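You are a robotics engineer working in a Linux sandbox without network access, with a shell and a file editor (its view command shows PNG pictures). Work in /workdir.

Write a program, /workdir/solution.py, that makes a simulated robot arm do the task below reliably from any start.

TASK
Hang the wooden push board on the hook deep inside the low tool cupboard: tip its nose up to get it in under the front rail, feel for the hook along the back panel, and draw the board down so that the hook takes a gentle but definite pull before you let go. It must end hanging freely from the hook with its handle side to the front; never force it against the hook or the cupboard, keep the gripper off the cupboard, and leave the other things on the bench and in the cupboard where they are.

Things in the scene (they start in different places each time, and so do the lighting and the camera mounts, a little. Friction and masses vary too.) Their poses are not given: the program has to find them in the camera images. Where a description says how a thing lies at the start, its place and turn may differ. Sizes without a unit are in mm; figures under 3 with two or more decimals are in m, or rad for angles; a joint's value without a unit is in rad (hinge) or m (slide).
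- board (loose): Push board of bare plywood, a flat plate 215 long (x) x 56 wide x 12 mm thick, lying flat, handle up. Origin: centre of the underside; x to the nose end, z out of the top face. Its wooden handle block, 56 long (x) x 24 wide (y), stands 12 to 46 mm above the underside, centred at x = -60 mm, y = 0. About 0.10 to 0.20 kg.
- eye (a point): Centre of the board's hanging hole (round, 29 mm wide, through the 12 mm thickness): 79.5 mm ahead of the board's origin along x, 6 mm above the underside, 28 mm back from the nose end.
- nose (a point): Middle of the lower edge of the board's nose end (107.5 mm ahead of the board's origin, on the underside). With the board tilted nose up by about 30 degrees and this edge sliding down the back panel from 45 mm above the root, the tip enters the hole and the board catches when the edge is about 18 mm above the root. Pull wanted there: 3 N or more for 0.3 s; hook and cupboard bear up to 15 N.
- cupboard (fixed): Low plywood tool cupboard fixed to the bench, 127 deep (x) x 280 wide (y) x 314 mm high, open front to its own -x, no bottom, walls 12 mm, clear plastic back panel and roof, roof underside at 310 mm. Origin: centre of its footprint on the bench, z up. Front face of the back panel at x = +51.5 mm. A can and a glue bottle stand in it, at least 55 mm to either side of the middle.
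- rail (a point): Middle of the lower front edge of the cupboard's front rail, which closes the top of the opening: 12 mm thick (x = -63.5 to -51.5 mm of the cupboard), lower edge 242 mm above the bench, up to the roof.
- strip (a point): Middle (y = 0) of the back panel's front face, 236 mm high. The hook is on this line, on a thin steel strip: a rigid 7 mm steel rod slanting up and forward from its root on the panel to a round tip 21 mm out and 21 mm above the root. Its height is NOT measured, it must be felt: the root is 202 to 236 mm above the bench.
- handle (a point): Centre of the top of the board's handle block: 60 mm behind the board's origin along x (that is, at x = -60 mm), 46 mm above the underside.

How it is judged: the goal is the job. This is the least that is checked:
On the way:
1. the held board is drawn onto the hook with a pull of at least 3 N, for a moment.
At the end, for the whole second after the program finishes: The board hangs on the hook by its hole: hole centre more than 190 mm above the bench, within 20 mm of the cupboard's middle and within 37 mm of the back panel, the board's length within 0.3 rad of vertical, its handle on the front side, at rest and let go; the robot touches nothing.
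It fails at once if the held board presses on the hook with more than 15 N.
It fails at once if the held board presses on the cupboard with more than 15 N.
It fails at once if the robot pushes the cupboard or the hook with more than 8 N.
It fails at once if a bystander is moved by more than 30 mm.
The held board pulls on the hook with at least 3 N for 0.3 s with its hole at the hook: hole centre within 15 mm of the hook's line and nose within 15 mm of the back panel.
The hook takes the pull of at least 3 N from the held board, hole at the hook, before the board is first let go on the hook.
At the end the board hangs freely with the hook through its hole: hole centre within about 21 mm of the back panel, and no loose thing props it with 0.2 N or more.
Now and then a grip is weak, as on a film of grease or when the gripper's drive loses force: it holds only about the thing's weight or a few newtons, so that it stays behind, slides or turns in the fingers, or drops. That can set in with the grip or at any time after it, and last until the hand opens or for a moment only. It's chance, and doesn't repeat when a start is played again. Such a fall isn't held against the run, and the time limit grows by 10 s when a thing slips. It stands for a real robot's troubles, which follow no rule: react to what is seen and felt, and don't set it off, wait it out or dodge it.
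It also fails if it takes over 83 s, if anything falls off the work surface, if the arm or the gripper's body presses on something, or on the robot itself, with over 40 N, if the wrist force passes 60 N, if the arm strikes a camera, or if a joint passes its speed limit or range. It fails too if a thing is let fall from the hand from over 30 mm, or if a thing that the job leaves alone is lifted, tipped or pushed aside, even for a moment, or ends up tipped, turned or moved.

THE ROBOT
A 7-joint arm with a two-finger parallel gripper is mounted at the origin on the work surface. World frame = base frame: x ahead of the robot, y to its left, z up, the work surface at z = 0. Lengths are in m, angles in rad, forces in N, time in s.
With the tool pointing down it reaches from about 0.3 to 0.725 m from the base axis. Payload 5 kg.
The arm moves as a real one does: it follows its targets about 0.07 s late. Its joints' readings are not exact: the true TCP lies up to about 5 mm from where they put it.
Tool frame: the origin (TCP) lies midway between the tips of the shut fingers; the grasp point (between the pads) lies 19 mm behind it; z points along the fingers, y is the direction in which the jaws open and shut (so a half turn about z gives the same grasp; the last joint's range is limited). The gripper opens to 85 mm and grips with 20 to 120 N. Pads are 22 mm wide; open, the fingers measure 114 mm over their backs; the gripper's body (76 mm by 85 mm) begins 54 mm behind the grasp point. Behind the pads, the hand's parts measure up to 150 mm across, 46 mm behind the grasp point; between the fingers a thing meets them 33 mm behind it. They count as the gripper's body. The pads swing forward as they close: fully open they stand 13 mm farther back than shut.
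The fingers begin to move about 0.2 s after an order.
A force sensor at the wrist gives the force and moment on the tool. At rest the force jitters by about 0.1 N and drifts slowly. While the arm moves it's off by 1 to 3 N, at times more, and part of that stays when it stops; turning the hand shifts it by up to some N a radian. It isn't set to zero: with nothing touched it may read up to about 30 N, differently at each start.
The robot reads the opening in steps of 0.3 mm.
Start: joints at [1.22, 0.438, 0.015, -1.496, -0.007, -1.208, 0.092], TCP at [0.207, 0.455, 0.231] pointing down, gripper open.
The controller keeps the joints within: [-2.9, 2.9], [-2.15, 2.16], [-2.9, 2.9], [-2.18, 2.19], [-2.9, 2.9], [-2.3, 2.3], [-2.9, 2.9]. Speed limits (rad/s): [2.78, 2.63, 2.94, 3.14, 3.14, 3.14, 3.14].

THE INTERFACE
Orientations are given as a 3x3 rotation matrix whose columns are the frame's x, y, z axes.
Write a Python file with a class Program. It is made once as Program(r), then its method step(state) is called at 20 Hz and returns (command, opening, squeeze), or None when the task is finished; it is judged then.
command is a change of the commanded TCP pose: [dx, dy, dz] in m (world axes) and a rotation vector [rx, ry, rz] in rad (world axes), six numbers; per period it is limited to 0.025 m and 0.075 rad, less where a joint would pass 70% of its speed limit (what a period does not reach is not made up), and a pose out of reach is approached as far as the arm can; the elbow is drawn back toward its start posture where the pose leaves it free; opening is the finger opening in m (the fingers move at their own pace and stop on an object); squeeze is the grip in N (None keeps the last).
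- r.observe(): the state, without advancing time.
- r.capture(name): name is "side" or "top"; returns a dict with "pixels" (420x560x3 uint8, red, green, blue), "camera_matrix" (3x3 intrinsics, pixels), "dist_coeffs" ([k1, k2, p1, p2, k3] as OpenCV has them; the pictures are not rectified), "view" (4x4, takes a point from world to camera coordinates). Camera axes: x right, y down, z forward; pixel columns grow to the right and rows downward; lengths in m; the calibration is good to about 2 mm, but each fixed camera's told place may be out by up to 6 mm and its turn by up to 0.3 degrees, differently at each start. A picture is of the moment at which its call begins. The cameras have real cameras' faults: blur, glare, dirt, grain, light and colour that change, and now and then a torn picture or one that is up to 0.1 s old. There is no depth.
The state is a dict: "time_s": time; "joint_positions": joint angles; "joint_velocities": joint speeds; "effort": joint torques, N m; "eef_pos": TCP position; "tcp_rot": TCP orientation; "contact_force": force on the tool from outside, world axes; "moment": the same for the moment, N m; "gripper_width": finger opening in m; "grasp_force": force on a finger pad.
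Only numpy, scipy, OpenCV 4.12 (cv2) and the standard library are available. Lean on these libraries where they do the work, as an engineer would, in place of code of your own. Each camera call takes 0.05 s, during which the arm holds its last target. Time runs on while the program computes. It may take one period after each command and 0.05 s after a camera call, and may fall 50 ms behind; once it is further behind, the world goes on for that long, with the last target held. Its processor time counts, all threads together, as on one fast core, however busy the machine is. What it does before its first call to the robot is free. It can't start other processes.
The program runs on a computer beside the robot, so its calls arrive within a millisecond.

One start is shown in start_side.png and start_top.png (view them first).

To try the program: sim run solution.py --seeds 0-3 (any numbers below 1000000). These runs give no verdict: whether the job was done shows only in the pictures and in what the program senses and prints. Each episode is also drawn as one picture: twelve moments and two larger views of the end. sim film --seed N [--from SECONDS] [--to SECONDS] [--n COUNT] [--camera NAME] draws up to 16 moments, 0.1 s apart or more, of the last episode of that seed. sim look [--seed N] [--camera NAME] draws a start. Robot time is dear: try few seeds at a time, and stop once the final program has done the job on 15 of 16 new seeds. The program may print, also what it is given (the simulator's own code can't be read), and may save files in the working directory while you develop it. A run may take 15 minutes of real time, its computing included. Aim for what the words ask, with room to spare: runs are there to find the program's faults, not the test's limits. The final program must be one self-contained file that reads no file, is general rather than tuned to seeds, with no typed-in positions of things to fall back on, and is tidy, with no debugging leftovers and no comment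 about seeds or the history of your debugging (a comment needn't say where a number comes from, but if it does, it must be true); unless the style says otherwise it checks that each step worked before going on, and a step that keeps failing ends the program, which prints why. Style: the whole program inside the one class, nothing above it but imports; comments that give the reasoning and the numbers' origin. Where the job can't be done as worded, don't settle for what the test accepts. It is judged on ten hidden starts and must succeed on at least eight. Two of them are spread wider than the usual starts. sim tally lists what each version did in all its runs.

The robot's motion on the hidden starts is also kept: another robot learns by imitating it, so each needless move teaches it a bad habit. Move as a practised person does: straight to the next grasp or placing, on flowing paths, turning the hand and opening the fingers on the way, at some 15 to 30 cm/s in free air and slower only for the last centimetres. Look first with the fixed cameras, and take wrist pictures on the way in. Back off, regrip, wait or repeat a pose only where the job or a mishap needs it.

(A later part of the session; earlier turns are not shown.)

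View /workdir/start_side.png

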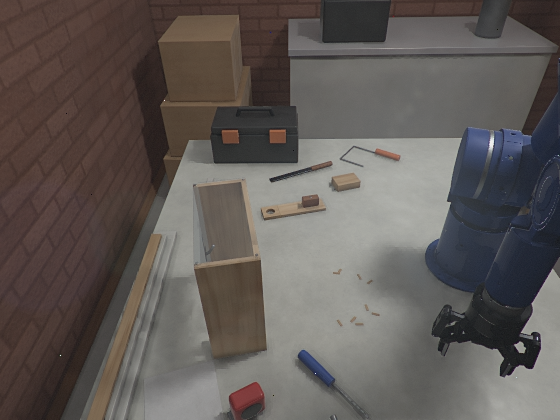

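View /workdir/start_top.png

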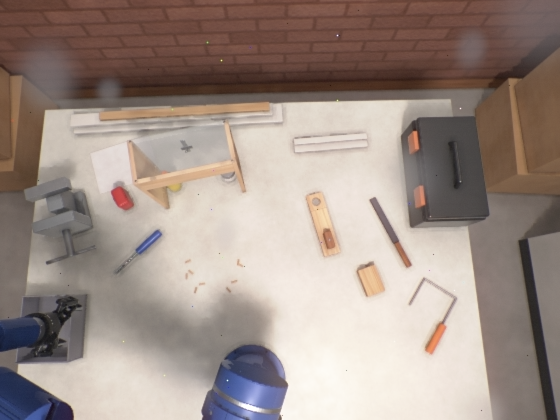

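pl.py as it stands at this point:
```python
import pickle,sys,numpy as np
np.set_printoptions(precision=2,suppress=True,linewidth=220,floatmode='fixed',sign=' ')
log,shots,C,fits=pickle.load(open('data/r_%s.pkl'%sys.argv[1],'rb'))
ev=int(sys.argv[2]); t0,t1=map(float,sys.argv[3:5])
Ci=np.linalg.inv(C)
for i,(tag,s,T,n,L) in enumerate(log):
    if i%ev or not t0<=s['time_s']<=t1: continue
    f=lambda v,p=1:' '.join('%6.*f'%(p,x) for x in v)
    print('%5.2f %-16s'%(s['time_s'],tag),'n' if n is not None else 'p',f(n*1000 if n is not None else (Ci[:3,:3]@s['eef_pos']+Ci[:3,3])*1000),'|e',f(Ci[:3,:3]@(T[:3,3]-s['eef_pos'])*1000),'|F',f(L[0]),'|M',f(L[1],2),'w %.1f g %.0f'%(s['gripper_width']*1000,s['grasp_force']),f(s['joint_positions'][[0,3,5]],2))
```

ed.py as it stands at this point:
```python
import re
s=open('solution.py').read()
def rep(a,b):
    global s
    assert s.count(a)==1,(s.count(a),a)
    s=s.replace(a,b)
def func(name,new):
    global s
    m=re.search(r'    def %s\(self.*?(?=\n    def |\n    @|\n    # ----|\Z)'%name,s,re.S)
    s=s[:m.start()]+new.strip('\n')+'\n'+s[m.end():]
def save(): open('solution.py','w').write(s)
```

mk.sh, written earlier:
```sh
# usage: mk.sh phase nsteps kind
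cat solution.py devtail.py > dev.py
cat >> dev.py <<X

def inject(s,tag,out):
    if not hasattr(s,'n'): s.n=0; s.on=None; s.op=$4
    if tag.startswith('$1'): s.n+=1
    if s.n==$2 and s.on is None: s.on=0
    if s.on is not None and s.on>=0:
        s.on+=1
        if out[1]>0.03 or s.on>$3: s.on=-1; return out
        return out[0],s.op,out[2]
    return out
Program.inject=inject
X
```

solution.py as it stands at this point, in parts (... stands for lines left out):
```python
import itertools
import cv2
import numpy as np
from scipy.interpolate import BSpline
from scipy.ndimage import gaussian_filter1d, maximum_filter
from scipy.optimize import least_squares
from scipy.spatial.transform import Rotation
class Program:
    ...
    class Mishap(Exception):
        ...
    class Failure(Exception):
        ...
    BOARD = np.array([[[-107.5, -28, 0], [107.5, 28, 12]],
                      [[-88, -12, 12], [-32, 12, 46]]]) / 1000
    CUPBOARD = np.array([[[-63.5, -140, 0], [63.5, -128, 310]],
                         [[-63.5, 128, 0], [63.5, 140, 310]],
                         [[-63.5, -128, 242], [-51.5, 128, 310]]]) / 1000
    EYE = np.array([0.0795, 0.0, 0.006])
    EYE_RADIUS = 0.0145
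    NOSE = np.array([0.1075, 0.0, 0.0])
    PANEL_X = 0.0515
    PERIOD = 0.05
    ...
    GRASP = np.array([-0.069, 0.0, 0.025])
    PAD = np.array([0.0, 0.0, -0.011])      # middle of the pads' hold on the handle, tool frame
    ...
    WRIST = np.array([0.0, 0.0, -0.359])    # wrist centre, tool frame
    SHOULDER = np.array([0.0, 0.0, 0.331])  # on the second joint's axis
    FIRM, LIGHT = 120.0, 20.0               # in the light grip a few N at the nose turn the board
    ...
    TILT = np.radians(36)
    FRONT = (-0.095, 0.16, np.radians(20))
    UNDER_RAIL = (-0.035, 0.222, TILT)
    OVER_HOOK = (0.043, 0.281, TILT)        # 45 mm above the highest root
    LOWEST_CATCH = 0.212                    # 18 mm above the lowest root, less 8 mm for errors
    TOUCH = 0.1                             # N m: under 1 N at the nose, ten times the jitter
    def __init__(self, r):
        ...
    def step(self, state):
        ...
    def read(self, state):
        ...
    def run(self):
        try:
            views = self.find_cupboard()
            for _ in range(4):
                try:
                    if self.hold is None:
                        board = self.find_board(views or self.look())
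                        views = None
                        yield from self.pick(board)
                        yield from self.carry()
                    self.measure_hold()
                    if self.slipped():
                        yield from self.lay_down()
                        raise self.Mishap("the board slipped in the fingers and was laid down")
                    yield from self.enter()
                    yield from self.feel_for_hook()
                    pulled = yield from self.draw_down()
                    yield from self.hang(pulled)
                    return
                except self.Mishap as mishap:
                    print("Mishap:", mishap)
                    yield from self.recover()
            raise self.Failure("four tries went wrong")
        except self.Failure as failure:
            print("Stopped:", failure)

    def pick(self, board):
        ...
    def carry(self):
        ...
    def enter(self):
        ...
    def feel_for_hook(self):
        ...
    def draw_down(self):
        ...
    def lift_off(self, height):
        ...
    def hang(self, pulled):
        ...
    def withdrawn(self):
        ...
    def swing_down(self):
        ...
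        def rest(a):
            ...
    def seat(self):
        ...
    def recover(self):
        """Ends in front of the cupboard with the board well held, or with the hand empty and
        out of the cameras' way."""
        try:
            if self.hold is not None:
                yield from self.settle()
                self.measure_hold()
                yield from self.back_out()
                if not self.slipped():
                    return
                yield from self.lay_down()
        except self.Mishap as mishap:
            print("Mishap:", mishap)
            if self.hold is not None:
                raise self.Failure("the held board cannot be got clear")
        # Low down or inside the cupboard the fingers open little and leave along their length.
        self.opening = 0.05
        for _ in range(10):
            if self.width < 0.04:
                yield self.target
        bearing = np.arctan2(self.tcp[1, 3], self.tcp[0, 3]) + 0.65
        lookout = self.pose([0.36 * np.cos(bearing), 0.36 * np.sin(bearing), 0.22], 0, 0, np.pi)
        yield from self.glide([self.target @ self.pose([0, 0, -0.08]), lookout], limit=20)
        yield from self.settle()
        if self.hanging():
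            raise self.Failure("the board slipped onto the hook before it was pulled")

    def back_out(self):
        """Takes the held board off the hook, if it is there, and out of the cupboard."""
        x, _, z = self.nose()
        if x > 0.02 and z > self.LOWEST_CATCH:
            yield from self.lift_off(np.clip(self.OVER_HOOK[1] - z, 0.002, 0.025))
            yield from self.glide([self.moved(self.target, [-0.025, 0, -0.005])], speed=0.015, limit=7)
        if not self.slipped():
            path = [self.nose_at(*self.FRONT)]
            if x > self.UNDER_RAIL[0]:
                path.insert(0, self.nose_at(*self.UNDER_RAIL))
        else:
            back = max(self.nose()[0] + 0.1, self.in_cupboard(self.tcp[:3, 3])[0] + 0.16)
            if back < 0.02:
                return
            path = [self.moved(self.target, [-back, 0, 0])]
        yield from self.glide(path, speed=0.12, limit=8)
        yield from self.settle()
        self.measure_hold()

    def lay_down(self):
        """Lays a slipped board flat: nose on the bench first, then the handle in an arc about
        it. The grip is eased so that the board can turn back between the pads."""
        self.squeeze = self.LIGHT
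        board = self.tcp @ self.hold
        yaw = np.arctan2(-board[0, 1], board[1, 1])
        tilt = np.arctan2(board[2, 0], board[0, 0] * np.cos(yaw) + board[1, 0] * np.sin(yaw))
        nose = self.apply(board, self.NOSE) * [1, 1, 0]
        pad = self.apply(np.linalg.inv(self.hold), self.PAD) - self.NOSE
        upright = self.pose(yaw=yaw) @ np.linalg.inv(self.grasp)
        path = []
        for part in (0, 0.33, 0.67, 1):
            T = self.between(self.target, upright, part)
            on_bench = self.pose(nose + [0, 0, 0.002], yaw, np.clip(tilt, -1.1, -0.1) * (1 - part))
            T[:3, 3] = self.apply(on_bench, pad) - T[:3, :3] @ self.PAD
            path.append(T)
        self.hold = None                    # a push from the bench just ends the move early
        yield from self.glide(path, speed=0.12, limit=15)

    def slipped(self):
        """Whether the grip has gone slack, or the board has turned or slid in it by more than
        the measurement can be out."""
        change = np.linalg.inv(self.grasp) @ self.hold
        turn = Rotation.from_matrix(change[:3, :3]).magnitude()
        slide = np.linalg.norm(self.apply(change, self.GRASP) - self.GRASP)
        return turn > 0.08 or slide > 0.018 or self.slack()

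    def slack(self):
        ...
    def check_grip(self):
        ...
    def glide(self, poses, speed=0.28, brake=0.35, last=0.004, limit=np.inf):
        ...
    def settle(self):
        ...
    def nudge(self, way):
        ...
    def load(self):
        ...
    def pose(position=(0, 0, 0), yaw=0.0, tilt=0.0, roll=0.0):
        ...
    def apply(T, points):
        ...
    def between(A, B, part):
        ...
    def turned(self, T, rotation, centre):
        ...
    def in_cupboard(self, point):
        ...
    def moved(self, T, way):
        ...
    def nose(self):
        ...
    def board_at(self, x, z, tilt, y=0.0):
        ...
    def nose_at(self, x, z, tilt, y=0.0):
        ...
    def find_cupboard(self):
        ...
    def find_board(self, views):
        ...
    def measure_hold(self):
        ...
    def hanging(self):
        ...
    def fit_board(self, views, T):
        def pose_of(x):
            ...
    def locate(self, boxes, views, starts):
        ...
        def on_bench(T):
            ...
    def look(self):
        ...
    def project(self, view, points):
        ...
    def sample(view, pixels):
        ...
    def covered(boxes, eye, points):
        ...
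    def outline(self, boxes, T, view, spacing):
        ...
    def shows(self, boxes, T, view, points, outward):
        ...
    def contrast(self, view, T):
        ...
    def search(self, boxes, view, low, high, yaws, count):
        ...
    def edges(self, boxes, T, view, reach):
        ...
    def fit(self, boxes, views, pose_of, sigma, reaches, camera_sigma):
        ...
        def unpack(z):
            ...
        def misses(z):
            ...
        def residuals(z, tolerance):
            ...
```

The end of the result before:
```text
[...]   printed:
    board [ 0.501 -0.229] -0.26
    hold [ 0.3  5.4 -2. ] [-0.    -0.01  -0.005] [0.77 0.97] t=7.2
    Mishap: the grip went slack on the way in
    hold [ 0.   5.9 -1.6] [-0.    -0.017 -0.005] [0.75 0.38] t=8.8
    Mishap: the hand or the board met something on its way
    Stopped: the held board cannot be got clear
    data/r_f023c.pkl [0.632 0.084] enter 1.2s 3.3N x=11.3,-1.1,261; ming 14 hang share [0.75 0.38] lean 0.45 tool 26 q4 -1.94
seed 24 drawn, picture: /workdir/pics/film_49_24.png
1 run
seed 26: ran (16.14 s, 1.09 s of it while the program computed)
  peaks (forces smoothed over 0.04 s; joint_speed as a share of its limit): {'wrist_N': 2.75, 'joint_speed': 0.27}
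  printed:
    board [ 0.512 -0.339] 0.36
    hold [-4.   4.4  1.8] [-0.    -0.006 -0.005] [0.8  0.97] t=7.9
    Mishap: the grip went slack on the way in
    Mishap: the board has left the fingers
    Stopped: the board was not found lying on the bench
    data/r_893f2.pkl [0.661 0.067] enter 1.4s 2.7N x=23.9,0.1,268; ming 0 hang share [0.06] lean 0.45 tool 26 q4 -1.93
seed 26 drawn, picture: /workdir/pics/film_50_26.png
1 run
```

```bash
cd /workdir; python3 pl.py c0355 1 8.2 10.5 | cut -c1-150;python3 pl.py f023c 1 8.3 11.5 | cut -c1-150; sim film --seed 26 --from 9 --to 11.2 --n 12 --camera side
```

View /workdir/pics/film_50_26.png

```text
 8.20 carry/settl      n  -93.8   -1.5  163.2 |e   -1.4    1.0   -2.3 |F    0.0    0.7   -1.9 |M   0.03   0.04   0.84 w 21.6 g 119   0.63  -1.74  -0.9
 8.25 carry/settl      n  -94.0    0.3  162.3 |e   -1.2   -0.6   -1.4 |F   -0.1    0.1   -1.8 |M   0.03   0.06   0.84 w 21.6 g 119   0.64  -1.74  -0.9
 8.30 lay_d/glide      p -268.6    0.8  123.9 |e   -0.7   -0.8   -2.5 |F   -0.2   -0.7   -2.1 |M  -0.04   0.06   0.84 w 21.6 g 119   0.64  -1.74  -0.9
 8.95 lay_d/glide      p -268.8    0.5  124.1 |e   -0.3   -0.5   -6.2 |F   -0.1   -0.8   -1.9 |M  -0.04   0.05   0.84 w 21.6 g 119   0.64  -1.74  -0.9
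 9.00 lay_d/glide      p -269.0    0.3  123.4 |e    0.3   -0.3  -10.8 |F    0.2   -0.6   -1.7 |M  -0.04   0.05   0.85 w 21.6 g 119   0.64  -1.74  -0.9
 9.05 lay_d/glide      p -269.2    0.1  121.7 |e    0.8   -0.1  -15.1 |F   -2.1   -1.6   -1.2 |M  -0.15   0.24   0.85 w 21.6 g 119   0.64  -1.74  -0.9
 9.10 lay_d/glide      p -267.0    1.8  118.2 |e   -1.0   -1.8  -17.5 |F    0.6   -0.9   -0.1 |M   0.01   0.03   0.85 w 21.6 g 119   0.64  -1.74  -0.9
 9.15 lay_d/glide      p -265.6    2.8  112.5 |e   -2.1   -2.8  -17.8 |F    1.0    0.1   -1.6 |M   0.02  -0.01   0.85 w 21.6 g 119   0.64  -1.74  -0.9
 9.20 lay_d/glide      p -266.0    2.1  105.4 |e   -1.4   -2.1  -16.7 |F    0.2   -0.3   -1.1 |M  -0.03   0.03   0.84 w 21.6 g 119   0.64  -1.75  -0.9
 9.25 lay_d/glide      p -267.2    1.1   97.8 |e    0.2   -1.1  -15.1 |F    0.4   -0.2   -2.6 |M  -0.04   0.09   0.85 w 21.6 g 119   0.64  -1.76  -0.9
 9.30 lay_d/glide      p -268.1    0.5   90.5 |e    1.3   -0.5  -13.8 |F   -0.1   -1.6   -1.4 |M  -0.06   0.08   0.84 w 21.6 g 119   0.63  -1.76  -0.8
 9.35 lay_d/glide      p -268.5    0.5   83.8 |e    2.0   -0.5  -13.0 |F   -0.5   -0.3   -1.7 |M  -0.02   0.09   0.85 w 21.6 g 119   0.63  -1.77  -0.8
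 9.40 lay_d/glide      p -268.2    0.6   77.7 |e    2.0   -0.6  -12.9 |F   -0.3   -0.8   -2.2 |M  -0.02   0.07   0.84 w 21.6 g 119   0.63  -1.77  -0.8
 9.45 lay_d/glide      p -267.4    0.6   72.0 |e    1.5   -0.6  -13.1 |F    0.4   -0.7   -2.0 |M  -0.02   0.06   0.84 w 21.6 g 119   0.62  -1.77  -0.8
 9.50 lay_d/glide      p -266.7    0.5   66.4 |e    0.9   -0.5  -13.3 |F   -0.8   -0.8   -2.0 |M  -0.04   0.05   0.85 w 21.6 g 119   0.62  -1.77  -0.8
 9.55 lay_d/glide      p -266.1    0.4   60.8 |e    0.5   -0.4  -13.4 |F   -0.1   -0.5   -2.2 |M  -0.02   0.02   0.84 w 21.6 g 119   0.61  -1.77  -0.8
 9.60 lay_d/glide      p -266.1   -0.2   55.0 |e    0.5    0.2  -12.5 |F   -0.1    0.5   -2.5 |M  -0.01  -0.01   0.85 w 21.6 g 119   0.61  -1.77  -0.8
 9.65 lay_d/glide      p -267.2   -1.4   48.9 |e    1.4    1.4   -9.2 |F    0.0    0.1   -2.3 |M   0.01  -0.03   0.85 w 21.6 g 119   0.60  -1.77  -0.8
 9.70 lay_d/glide      p -268.9   -2.8   43.0 |e    2.7    2.8   -4.1 |F   -2.0   -0.5   -2.9 |M  -0.11   0.15   0.85 w 21.6 g 119   0.59  -1.77  -0.8
 9.75 lay_d/glide      p -268.2   -2.0   38.3 |e    1.5    2.0   -0.4 |F    0.5    0.1   -2.7 |M   0.01  -0.06   0.85 w 21.6 g 119   0.58  -1.76  -0.8
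 9.80 lay_d/glide      p -268.1   -1.4   36.2 |e    0.8    1.4    0.6 |F   -0.3   -0.8   -2.7 |M  -0.04   0.00   0.86 w 21.6 g 119   0.57  -1.75  -0.8
 9.85 lay_d/glide      p -268.0   -0.7   35.8 |e    0.2    0.7   -0.0 |F   -0.5   -0.6   -2.1 |M  -0.04  -0.00   0.85 w 21.6 g 119   0.55  -1.73  -0.8
 9.90 lay_d/glide      p -267.5    0.1   35.8 |e   -0.8   -0.1   -1.1 |F   -2.0   -0.9    2.3 |M  -0.18  -0.25   0.78 w 21.6 g 120   0.53  -1.71  -0.8
 9.95 lay_d/glide      p -267.0    0.7   35.7 |e   -1.9   -0.8   -2.0 |F   -4.1   -0.4    9.5 |M  -0.39  -0.68   0.76 w 21.6 g 121   0.51  -1.69  -0.9
10.00 lay_d/glide      p -266.7    1.1   35.0 |e   -2.7   -1.1   -2.4 |F   -2.8   -0.4    6.0 |M  -0.24  -0.57   0.83 w 21.6 g 121   0.49  -1.67  -0.9
10.05 lay_d/glide      p -266.9    1.1   34.0 |e   -3.0   -1.2   -2.5 |F   -1.8   -0.1    4.8 |M   0.02  -0.58   0.99 w 21.6 g 120   0.48  -1.65  -0.9
10.10 lay_d/glide      p -267.4    1.0   32.8 |e   -3.1   -1.1   -2.3 |F    1.0   -0.1    2.2 |M   0.06  -0.75   1.05 w 21.6 g 120   0.46  -1.63  -0.9
10.15 lay_d/glide      p -267.9    0.9   31.6 |e   -3.0   -1.0   -2.1 |F   -2.1   -0.6    5.8 |M  -0.58  -0.45   0.55 w 21.6 g 121   0.44  -1.61  -1.0
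10.20 lay_d/glide      p -268.5    0.9   30.4 |e   -2.9   -0.9   -1.9 |F   -3.0    1.6   11.4 |M   0.12  -0.94   1.03 w 21.6 g 121   0.43  -1.59  -1.0
10.25 lay_d/glide      p -269.1    0.8   29.2 |e   -2.7   -0.9   -1.5 |F   -2.1    1.5    9.7 |M   0.15  -0.71   1.00 w 21.6 g 121   0.42  -1.57  -1.0
10.30 lay_d/glide      p -269.5    0.9   28.0 |e   -2.6   -0.9   -1.0 |F   -3.2    0.4    6.8 |M   0.09  -0.52   0.98 w 21.6 g 121   0.40  -1.55  -1.1
10.35 lay_d/glide      p -269.8    0.9   26.7 |e   -2.5   -1.0   -0.1 |F   -1.0    0.1    3.4 |M   0.06  -0.57   0.96 w 21.6 g 120   0.39  -1.54  -1.1
10.40 lay_d/glide      p -269.9    1.0   25.7 |e    0.0    0.0    0.0 |F    0.2    0.5   50.0 |M   0.28   1.69   1.01 w 21.6 g 126   0.38  -1.52  -1.1
 8.30 enter            n  -38.6    2.2  214.1 |e   14.0   -1.3    6.1 |F   -0.6   -0.3   -2.1 |M   0.17   0.29   0.13 w 21.6 g 118   0.37  -1.91  -0.7
 8.35 enter            n  -33.3    2.2  219.0 |e   14.1   -1.3    6.4 |F   -0.1   -0.4   -2.4 |M   0.16   0.30   0.12 w 21.6 g 118   0.37  -1.90  -0.7
 8.40 enter            n  -27.9    2.6  224.1 |e   14.2   -1.7    6.6 |F   -0.2   -0.6   -2.6 |M   0.16   0.30   0.12 w 21.6 g 118   0.37  -1.89  -0.7
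 8.45 enter            n  -22.3    3.4  229.6 |e   14.0   -2.5    6.5 |F   -0.1   -0.1   -2.3 |M   0.17   0.35   0.12 w 21.6 g 118   0.37  -1.88  -0.7
 8.50 enter            n  -16.2    4.4  235.6 |e   12.9   -3.5    6.0 |F   -0.4    0.9   -2.6 |M   0.19   0.36   0.12 w 21.6 g 118   0.37  -1.86  -0.7
 8.55 enter            n   -9.5    4.7  242.2 |e   10.8   -4.1    5.0 |F   -0.9    1.0   -3.0 |M   0.19   0.37   0.14 w 21.6 g 118   0.37  -1.85  -0.7
 8.60 enter            n   -2.8    4.1  248.9 |e    8.4   -4.0    3.5 |F    0.5    1.5   -2.2 |M   0.21   0.26   0.14 w 21.6 g 118   0.36  -1.84  -0.7
 8.65 enter            n    2.3    2.7  254.0 |e    7.8   -2.8    2.5 |F    0.0    1.9   -1.4 |M   0.18   0.34   0.13 w 21.6 g 118   0.36  -1.82  -0.7
 8.70 enter            n    6.9    0.8  258.0 |e    7.5   -1.3    2.1 |F    0.2    0.7   -1.8 |M   0.18   0.34   0.13 w 21.6 g 118   0.35  -1.81  -0.8
 8.75 enter            n   11.3   -1.1  261.1 |e    7.2    0.4    2.2 |F    0.4    0.7   -1.6 |M   0.17   0.34   0.13 w 21.6 g 118   0.35  -1.79  -0.8
 8.80 recov/settl      n   15.4   -3.1  263.6 |e    3.0    2.1   -0.1 |F    0.9    0.2   -2.2 |M   0.15   0.38   0.11 w 24.1 g 16   0.34  -1.78  -0.82
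 8.85 recov/settl      n   19.2   -4.3  265.6 |e   -0.8    3.2   -2.0 |F    0.8   -0.4   -0.8 |M   0.12   0.33   0.11 w 24.1 g 14   0.34  -1.76  -0.82
 8.90 recov/back_/lift_ n   20.0   -1.1  265.7 |e   -0.7    2.1    0.0 |F    0.3    0.3   -1.9 |M   0.17   0.37   0.12 w 21.9 g 117   0.33  -1.76  -0.
 9.60 recov/back_/lift_ n   18.3   -0.3  263.8 |e    2.8   -0.1    4.3 |F    0.0    0.5   -2.0 |M   0.18   0.37   0.12 w 21.6 g 117   0.33  -1.76  -0.
 9.65 recov/back_/lift_ n   18.3   -0.2  263.8 |e    3.3   -0.1    5.8 |F    0.0    0.2   -1.9 |M   0.17   0.36   0.12 w 21.6 g 117   0.34  -1.76  -0.
 9.70 recov/back_/lift_ n   18.3   -0.0  264.1 |e    3.7   -0.1    7.2 |F   -0.2   -0.0   -2.0 |M   0.16   0.38   0.13 w 21.6 g 117   0.34  -1.76  -0.
 9.75 recov/back_/lift_ n   18.4    0.3  265.2 |e    3.9   -0.2    7.8 |F   -0.5    0.0   -2.0 |M   0.17   0.39   0.12 w 21.6 g 117   0.34  -1.76  -0.
 9.80 recov/back_/lift_ n   18.5    0.8  267.4 |e    3.9   -0.6    7.7 |F   -0.2   -0.1   -2.0 |M   0.17   0.39   0.13 w 21.6 g 117   0.34  -1.76  -0.
 9.85 recov/back_/lift_ n   18.7    1.4  270.1 |e    3.7   -1.1    7.2 |F   -0.1    0.4   -2.3 |M   0.17   0.38   0.13 w 21.6 g 117   0.34  -1.76  -0.
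 9.90 recov/back_/lift_ n   18.9    2.0  273.1 |e    3.4   -1.6    5.9 |F    0.2    0.6   -2.6 |M   0.17   0.37   0.12 w 21.6 g 117   0.34  -1.76  -0.
 9.95 recov/back_/lift_ n   19.3    2.7  276.2 |e    2.6   -2.2    3.5 |F   -0.3    0.5   -1.4 |M   0.17   0.40   0.13 w 21.6 g 117   0.34  -1.76  -0.
10.00 recov/back_/glide n   20.0    3.1  279.3 |e    0.8   -2.5    1.1 |F    0.6    1.5   -1.9 |M   0.18   0.36   0.14 w 21.6 g 117   0.34  -1.76  -0.
10.05 recov/back_/glide n   20.6    2.6  281.4 |e   -0.8   -2.2   -0.6 |F    0.5    0.6   -1.6 |M   0.18   0.35   0.13 w 21.6 g 117   0.34  -1.76  -0.
10.10 recov/back_/glide n   20.7    1.6  282.1 |e   -1.7   -1.4   -1.4 |F    0.6    0.4   -3.1 |M   0.20   0.44   0.18 w 21.6 g 117   0.34  -1.76  -0.
10.15 recov/back_/glide n   20.6    0.8  282.4 |e   -2.4   -0.8   -1.7 |F    0.8    1.0   -3.8 |M   0.23   0.42   0.20 w 21.6 g 117   0.34  -1.76  -0.
10.20 recov/back_/glide n   20.4    0.5  282.5 |e   -3.0   -0.6   -2.0 |F    2.3    0.9   -4.0 |M   0.21   0.26   0.15 w 21.6 g 117   0.34  -1.76  -0.
10.25 recov/back_/glide n   20.1    0.5  282.7 |e   -3.4   -0.7   -2.3 |F    4.2    0.5   -4.2 |M   0.15   0.11   0.09 w 21.6 g 117   0.34  -1.76  -0.
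10.30 recov/back_/glide n   19.2    0.4  282.3 |e   -3.1   -0.6   -2.2 |F    5.4    0.9   -5.6 |M   0.14   0.01   0.07 w 21.6 g 117   0.35  -1.76  -0.
10.35 recov/back_/glide n   18.0    0.4  281.7 |e    0.0    0.0    0.0 |F    6.0    0.5   -6.3 |M   0.11   0.01   0.04 w 21.6 g 117   0.35  -1.76  -0.
10.40                  n   17.0    0.4  281.2 |e    1.0    0.1    0.3 |F    6.4    0.2   -8.0 |M   0.08   0.06   0.04 w 21.6 g 117   0.35  -1.77  -0.8
picture: /workdir/pics/part_5_26.png
```

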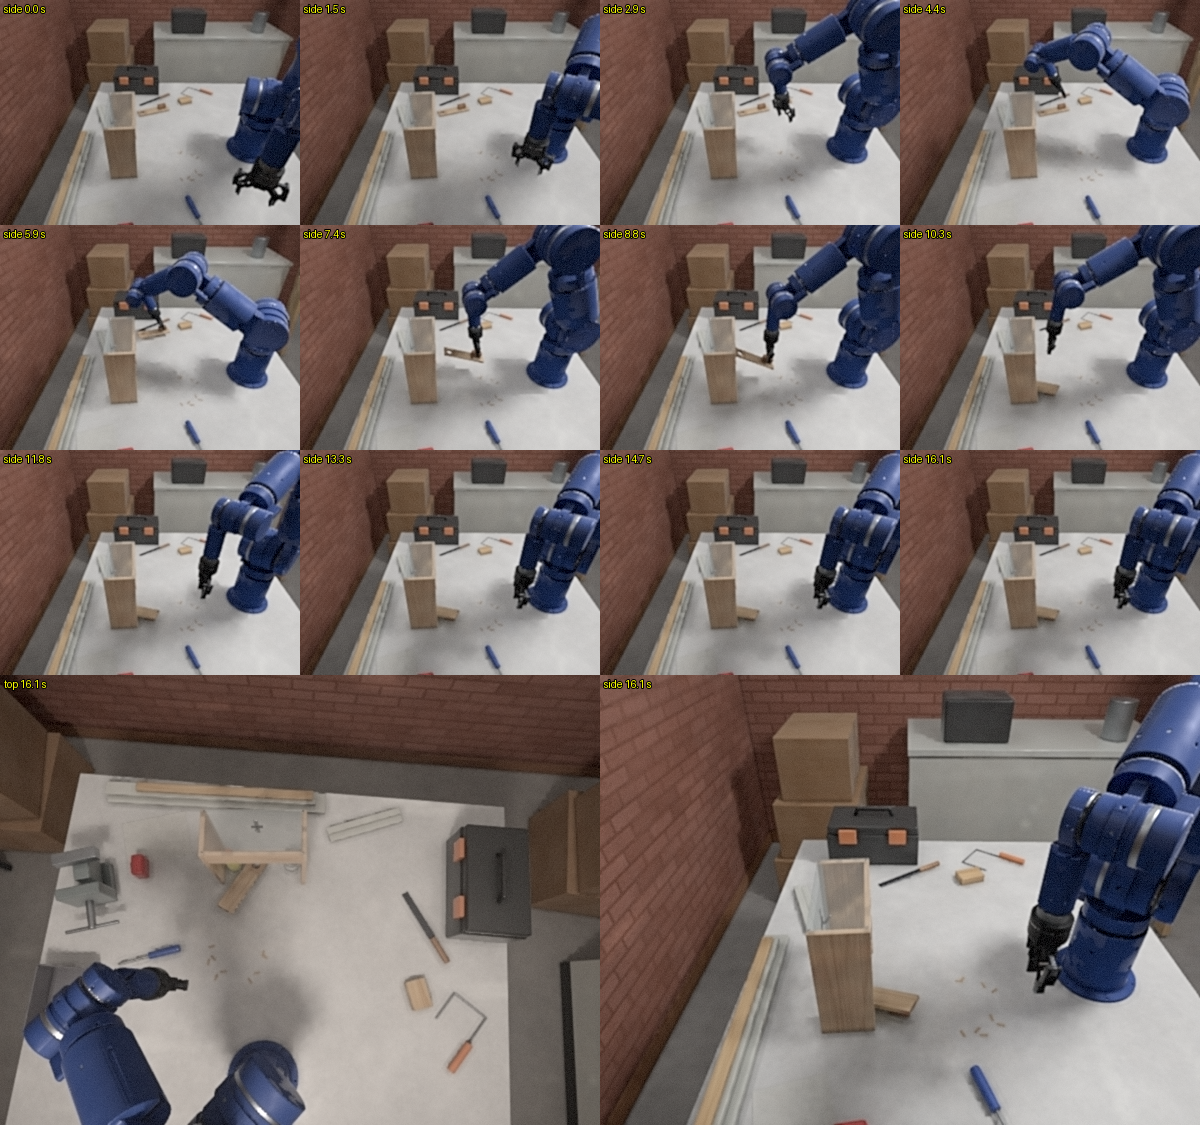

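```bash
cd /workdir; cat > p10.py <<'E'
from ed import *
func('back_out','''
    def back_out(self):
        """Takes the held board off the hook, if it is there, and out of the cupboard."""
        x, _, z = self.nose()
        if x > self.PANEL_X - 0.011 and z > self.LOWEST_CATCH:      # the hole is over the hook
            # No higher than lets the top face pass 6 mm under the rail, 82 mm further out.
            highest = 0.222 + 0.082 * np.tan(np.arcsin((self.tcp @ self.hold)[2, 0]))
            yield from self.lift_off(np.clip(highest - z, 0.002, 0.025))
            yield from self.glide([self.moved(self.target, [-0.022, 0, -0.004])], speed=0.015, limit=7)
        x, _, z = self.nose()
        if not self.slipped():
            path = [self.nose_at(*self.FRONT)]
            if x > self.UNDER_RAIL[0]:
                path.insert(0, self.nose_at(*self.UNDER_RAIL))
        else:
            back = max(x + 0.1, self.in_cupboard(self.tcp[:3, 3])[0] + 0.16)
            if back < 0.02:
                return
            down = max(0, z - 0.21)
            path = [self.moved(self.target, [-0.6 * back, 0, -down]),
                    self.moved(self.target, [-back, 0, -down]) @ self.pose(tilt=0.12)]
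        yield from self.glide(path, speed=0.12, limit=8)
        yield from self.settle()
        self.measure_hold()
''')
func('lay_down','''
    def lay_down(self):
        """Lays a slipped board down: nose on the bench first, then the handle in an arc about
        it. The hand turns with the board as far as it can, and the rest turns between the pads.
        It ends 12 mm up, since the hand would meet the bench through the board very stiffly."""
        if not self.slack():
            self.opening = 0.0233           # eases the grip; a lower squeeze alone does not
        board = self.tcp @ self.hold
        yaw = np.arctan2(-board[0, 1], board[1, 1])
        tilt = np.arctan2(board[2, 0], board[0, 0] * np.cos(yaw) + board[1, 0] * np.sin(yaw))
        nose = self.apply(board, self.NOSE) * [1, 1, 0] + [0, 0, 0.002]
        pad = self.apply(np.linalg.inv(self.hold), self.PAD) - self.NOSE
        lean = np.clip(np.arctan2(-self.hold[2, 0], -self.hold[2, 2]) + 0.06, 0.15, 0.5)
        hand = self.pose(yaw=yaw, tilt=-lean, roll=np.pi)
        path = []
        for part in (0, 0.33, 0.67, 1):
            T = self.between(self.target, hand, part)
            slope = np.interp(part, [0, 1], [min(tilt, -0.2), -0.06])
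            T[:3, 3] = self.apply(self.pose(nose, yaw, slope), pad) - T[:3, :3] @ self.PAD
            path.append(T)
        self.hold = None                    # a push from the bench just ends the move early
        yield from self.glide(path, speed=0.1, brake=0.15, limit=20)
''')
save()
E
python3 p10.py
sh mk.sh carry 20 4 0.02397; sim run dev.py --seeds 23; sh mk.sh enter 20 2 0.02398; sim run dev.py --seeds 24;  sh mk.sh enter 25 4 0.023985; sim run dev.py --seeds 26
```

```text
seed 23: ran (31.02 s, 0.92 s of it while the program computed)
  peaks (forces smoothed over 0.04 s; joint_speed as a share of its limit): {'wrist_N': 5.04, 'joint_speed': 0.38}
  printed:
    board [ 0.466 -0.334] 0.09
    hold [-4.8  0.3  3.4] [0.001 0.33  0.006] [0.91 0.95] t=8.2
    Mishap: the board slipped in the fingers and was laid down
    board [0.429 0.235] -0.13
    hold [ 1.5 -0.5  2.4] [-0.     0.012  0.004] [0.89 0.92] t=17.4
    Done: the board hangs on the hook.
    data/r_c0355.pkl [0.633 0.203] enter 3.0s 3.1N x=51.0,0.3,282; feel_ 4.2s 1.9N x=48.2,0.4,234; draw_ 0.6s 6.2N x=48.5,0.5,232; hang/swing/lift_ 0.5s 5.7N x=48.2,1.1,237; hang/swing 2.2s 1.4N x=46.5,-0.4,247; hang 0.4s 2.2N x=0.0,0.0,0; ming 1 hang share [0.85] lean 0.30 tool 56 q4 -1.95
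seed 23 drawn, picture: /workdir/pics/film_51_23.png
1 run
seed 24: ran (23.32 s, 0.57 s of it while the program computed)
  peaks (forces smoothed over 0.04 s; joint_speed as a share of its limit): {'wrist_N': 7.07, 'joint_speed': 0.41}
  printed:
    board [ 0.501 -0.229] -0.26
    hold [ 0.3  5.5 -1.8] [-0.    -0.009 -0.005] [0.77 0.97] t=7.2
    Mishap: the grip went slack on the way in
    hold [-0.   5.8 -1.8] [ 0.    -0.058 -0.009] [0.76 0.39] t=8.8
    hold [-0.1  5.7 -2.6] [ 0.    -0.018 -0.007] [0.76 0.97] t=11.1
    hold [ 0.2  5.8 -2.4] [ 0.    -0.013 -0.007] [0.75 0.96] t=11.1
    Done: the board hangs on the hook.
    data/r_f023c.pkl [0.632 0.084] enter 1.2s 2.9N x=11.2,-1.0,261; enter 3.2s 3.2N x=52.3,0.3,282; feel_ 2.3s 1.8N x=49.6,0.6,256; draw_ 0.6s 6.9N x=50.1,0.5,254; hang/swing/lift_ 0.6s 8.2N x=50.4,0.9,259; hang/swing 2.2s 1.6N x=49.4,1.2,274; hang 0.4s 1.9N x=0.0,0.0,0; ming 14 hang share [0.76] lean 0.45 tool 46 q4 -2.09
seed 24 drawn, picture: /workdir/pics/film_52_24.png
1 run
seed 26: ran (24.72 s, 0.82 s of it while the program computed)
  peaks (forces smoothed over 0.04 s; joint_speed as a share of its limit): {'wrist_N': 7.1, 'joint_speed': 0.41}
  printed:
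    board [ 0.512 -0.339] 0.36
    hold [-4.   4.3  1.5] [-0.    -0.007 -0.006] [0.8  0.97] t=7.8
    Mishap: the grip went slack on the way in
    hold [-4.1  4.8  2.5] [ 0.     0.001 -0.011] [0.64 0.1 ] t=9.7
    hold [-4.5  5.6  2.5] [ 0.    -0.    -0.012] [0.76 0.99] t=12.1
    hold [-4.1  5.5  2.1] [ 0.    -0.005 -0.011] [0.77 0.97] t=12.1
    Done: the board hangs on the hook.
    data/r_893f2.pkl [0.661 0.067] enter 1.5s 2.2N x=27.3,-0.1,270; enter 3.0s 2.9N x=51.0,0.3,282; feel_ 3.0s 1.2N x=48.2,0.7,248; draw_ 0.5s 6.8N x=48.9,1.2,246; hang/swing/lift_ 0.6s 7.9N x=49.4,3.2,251; hang/swing 2.2s 1.4N x=48.3,1.5,266; hang 0.3s 2.1N x=0.0,0.0,0; ming 13 hang share [0.77] lean 0.45 tool 46 q4 -2.07
seed 26 drawn, picture: /workdir/pics/film_53_26.png
1 run
```

```bash
cd /workdir; cat > p11.py <<'E'
from ed import *
rep('''        yield from self.glide(path, speed=0.12, limit=8)
        yield from self.settle()
        self.measure_hold()
''','''        yield from self.glide(path, speed=0.12, limit=8)
        yield from self.settle()
''')
rep('''                    return
                yield from self.lay_down()''','''                    return
                self.measure_hold()
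                yield from self.lay_down()''')
save()
E
python3 p11.py
mask() { cat >> dev.py <<'X'
_st=Program.step
def step(s,st):
    if getattr(s,'on',None) is not None and s.hold is not None and st['gripper_width']>0.02 and st['grasp_force']>0.05 and s.squeeze>100: st=dict(st,grasp_force=117.)
    return _st(s,st)
Program.step=step
X
}
sh mk.sh enter 16 9 0.023965; mask; sim run dev.py --seeds 27
sh mk.sh none 16 9 0.02; cat >> dev.py <<'X'
_m=Program.measure_hold
def m(s):
    _m(s)
    if not hasattr(s,'did'): s.did=1; s.hold=s.hold@s.pose([0,0.0135,0])
Program.measure_hold=m
Program.slipped=lambda s:False
X
sim run dev.py --seeds 25
sh mk.sh feel 30 999 0.023985; cat >> dev.py <<'X'
_i=Program.inject
def inj(s,tag,out):
    o=_i(s,tag,out)
    if getattr(s,'on',None) is not None and s.on>0:
        if not hasattr(s,'o'): s.o=0.02385
        s.o+=np.clip((s.pad_force-1.5)*1.5e-6,-4e-6,1e-5); return o[0],s.o,o[2]
    return o
Program.inject=inj
X
sim run dev.py --seeds 20
```

```text
seed 27: ran (31.77 s, 0.67 s of it while the program computed)
  peaks (forces smoothed over 0.04 s; joint_speed as a share of its limit): {'wrist_N': 11.02, 'joint_speed': 0.37}
  printed:
    board [ 0.464 -0.346] -0.35
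    hold [-2.8 -0.1 -1.2] [ 0.    -0.007  0.003] [0.91 0.99] t=8.0
    Mishap: the grip went slack on the way in
    Mishap: the board has left the fingers
    board [0.471 0.12 ] -0.07
    hold [-0.8  0.8 -1.2] [ 0.    -0.001  0.   ] [0.91 0.92] t=17.2
    Done: the board hangs on the hook.
    data/r_bfeeb.pkl [0.652 0.11 ] enter 1.4s 2.6N x=21.8,-4.7,266; enter 3.0s 2.6N x=50.9,0.3,282; feel_ 4.9s 1.7N x=48.1,0.3,225; draw_ 0.6s 6.8N x=48.4,0.4,223; hang/swing/lift_ 0.7s 8.3N x=48.1,0.9,228; hang/swing 2.2s 1.5N x=46.9,0.9,241; hang 0.4s 1.6N x=0.0,0.0,0; ming 0 hang share [0.74] lean 0.25 tool 57 q4 -2.05
seed 27 drawn, picture: /workdir/pics/film_54_27.png
1 run
seed 25: ran (29.62 s, 0.77 s of it while the program computed)
  peaks (forces smoothed over 0.04 s; joint_speed as a share of its limit): {'wrist_N': 6.6, 'joint_speed': 0.41}
  printed:
    board [ 0.449 -0.269] 0.1
    hold [-3.4  2.4 -2.1] [-0.    -0.008 -0.004] [0.81 0.97] t=7.2
    Mishap: the board rests on the hook's tip, not in the hole
    hold [-1.6  5.4 -0.3] [-0.    -0.005  0.001] [0.64 0.08] t=13.6
    hold [-3.5  2.9 -1.9] [-0.    -0.007 -0.005] [0.8  0.96] t=18.0
    Done: the board hangs on the hook.
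    data/r_98f1a.pkl [0.655 0.017] enter 3.2s 2.3N x=51.7,0.3,282; feel_ 1.6s 1.2N x=48.7,2.2,264; draw_ 1.1s 6.7N x=49.3,0.8,261; enter 3.1s 1.7N x=51.6,0.5,282; feel_ 2.2s 1.6N x=48.8,-0.2,256; draw_ 0.5s 6.2N x=49.5,-0.1,254; hang/swing/lift_ 0.5s 7.5N x=49.8,0.9,260; hang/swing 2.2s 1.1N x=48.8,0.6,274; hang 0.3s 1.4N x=0.0,0.0,0; ming 22 hang share [0.78] lean 0.45 tool 46 q4 -2.07
seed 25 drawn, picture: /workdir/pics/film_55_25.png
1 run
seed 20: ran (18.01 s, 0.36 s of it while the program computed)
  peaks (forces smoothed over 0.04 s; joint_speed as a share of its limit): {'wrist_N': 2.44, 'joint_speed': 0.38}
  printed:
    board [ 0.512 -0.291] -0.43
    hold [-2.8  1.6 -2.6] [ 0.    -0.008  0.005] [0.89 0.96] t=7.9
    Mishap: the board has left the fingers
    Stopped: the board slipped onto the hook before it was pulled
    data/r_b4544.pkl [0.63  0.129] enter 3.1s 2.7N x=51.3,0.3,282; feel_ 3.0s 1.1N x=48.7,0.2,248; ming 0 hang share [0.8] lean 0.45 tool 26 q4 -1.94
seed 20 drawn, picture: /workdir/pics/film_56_20.png
1 run
```

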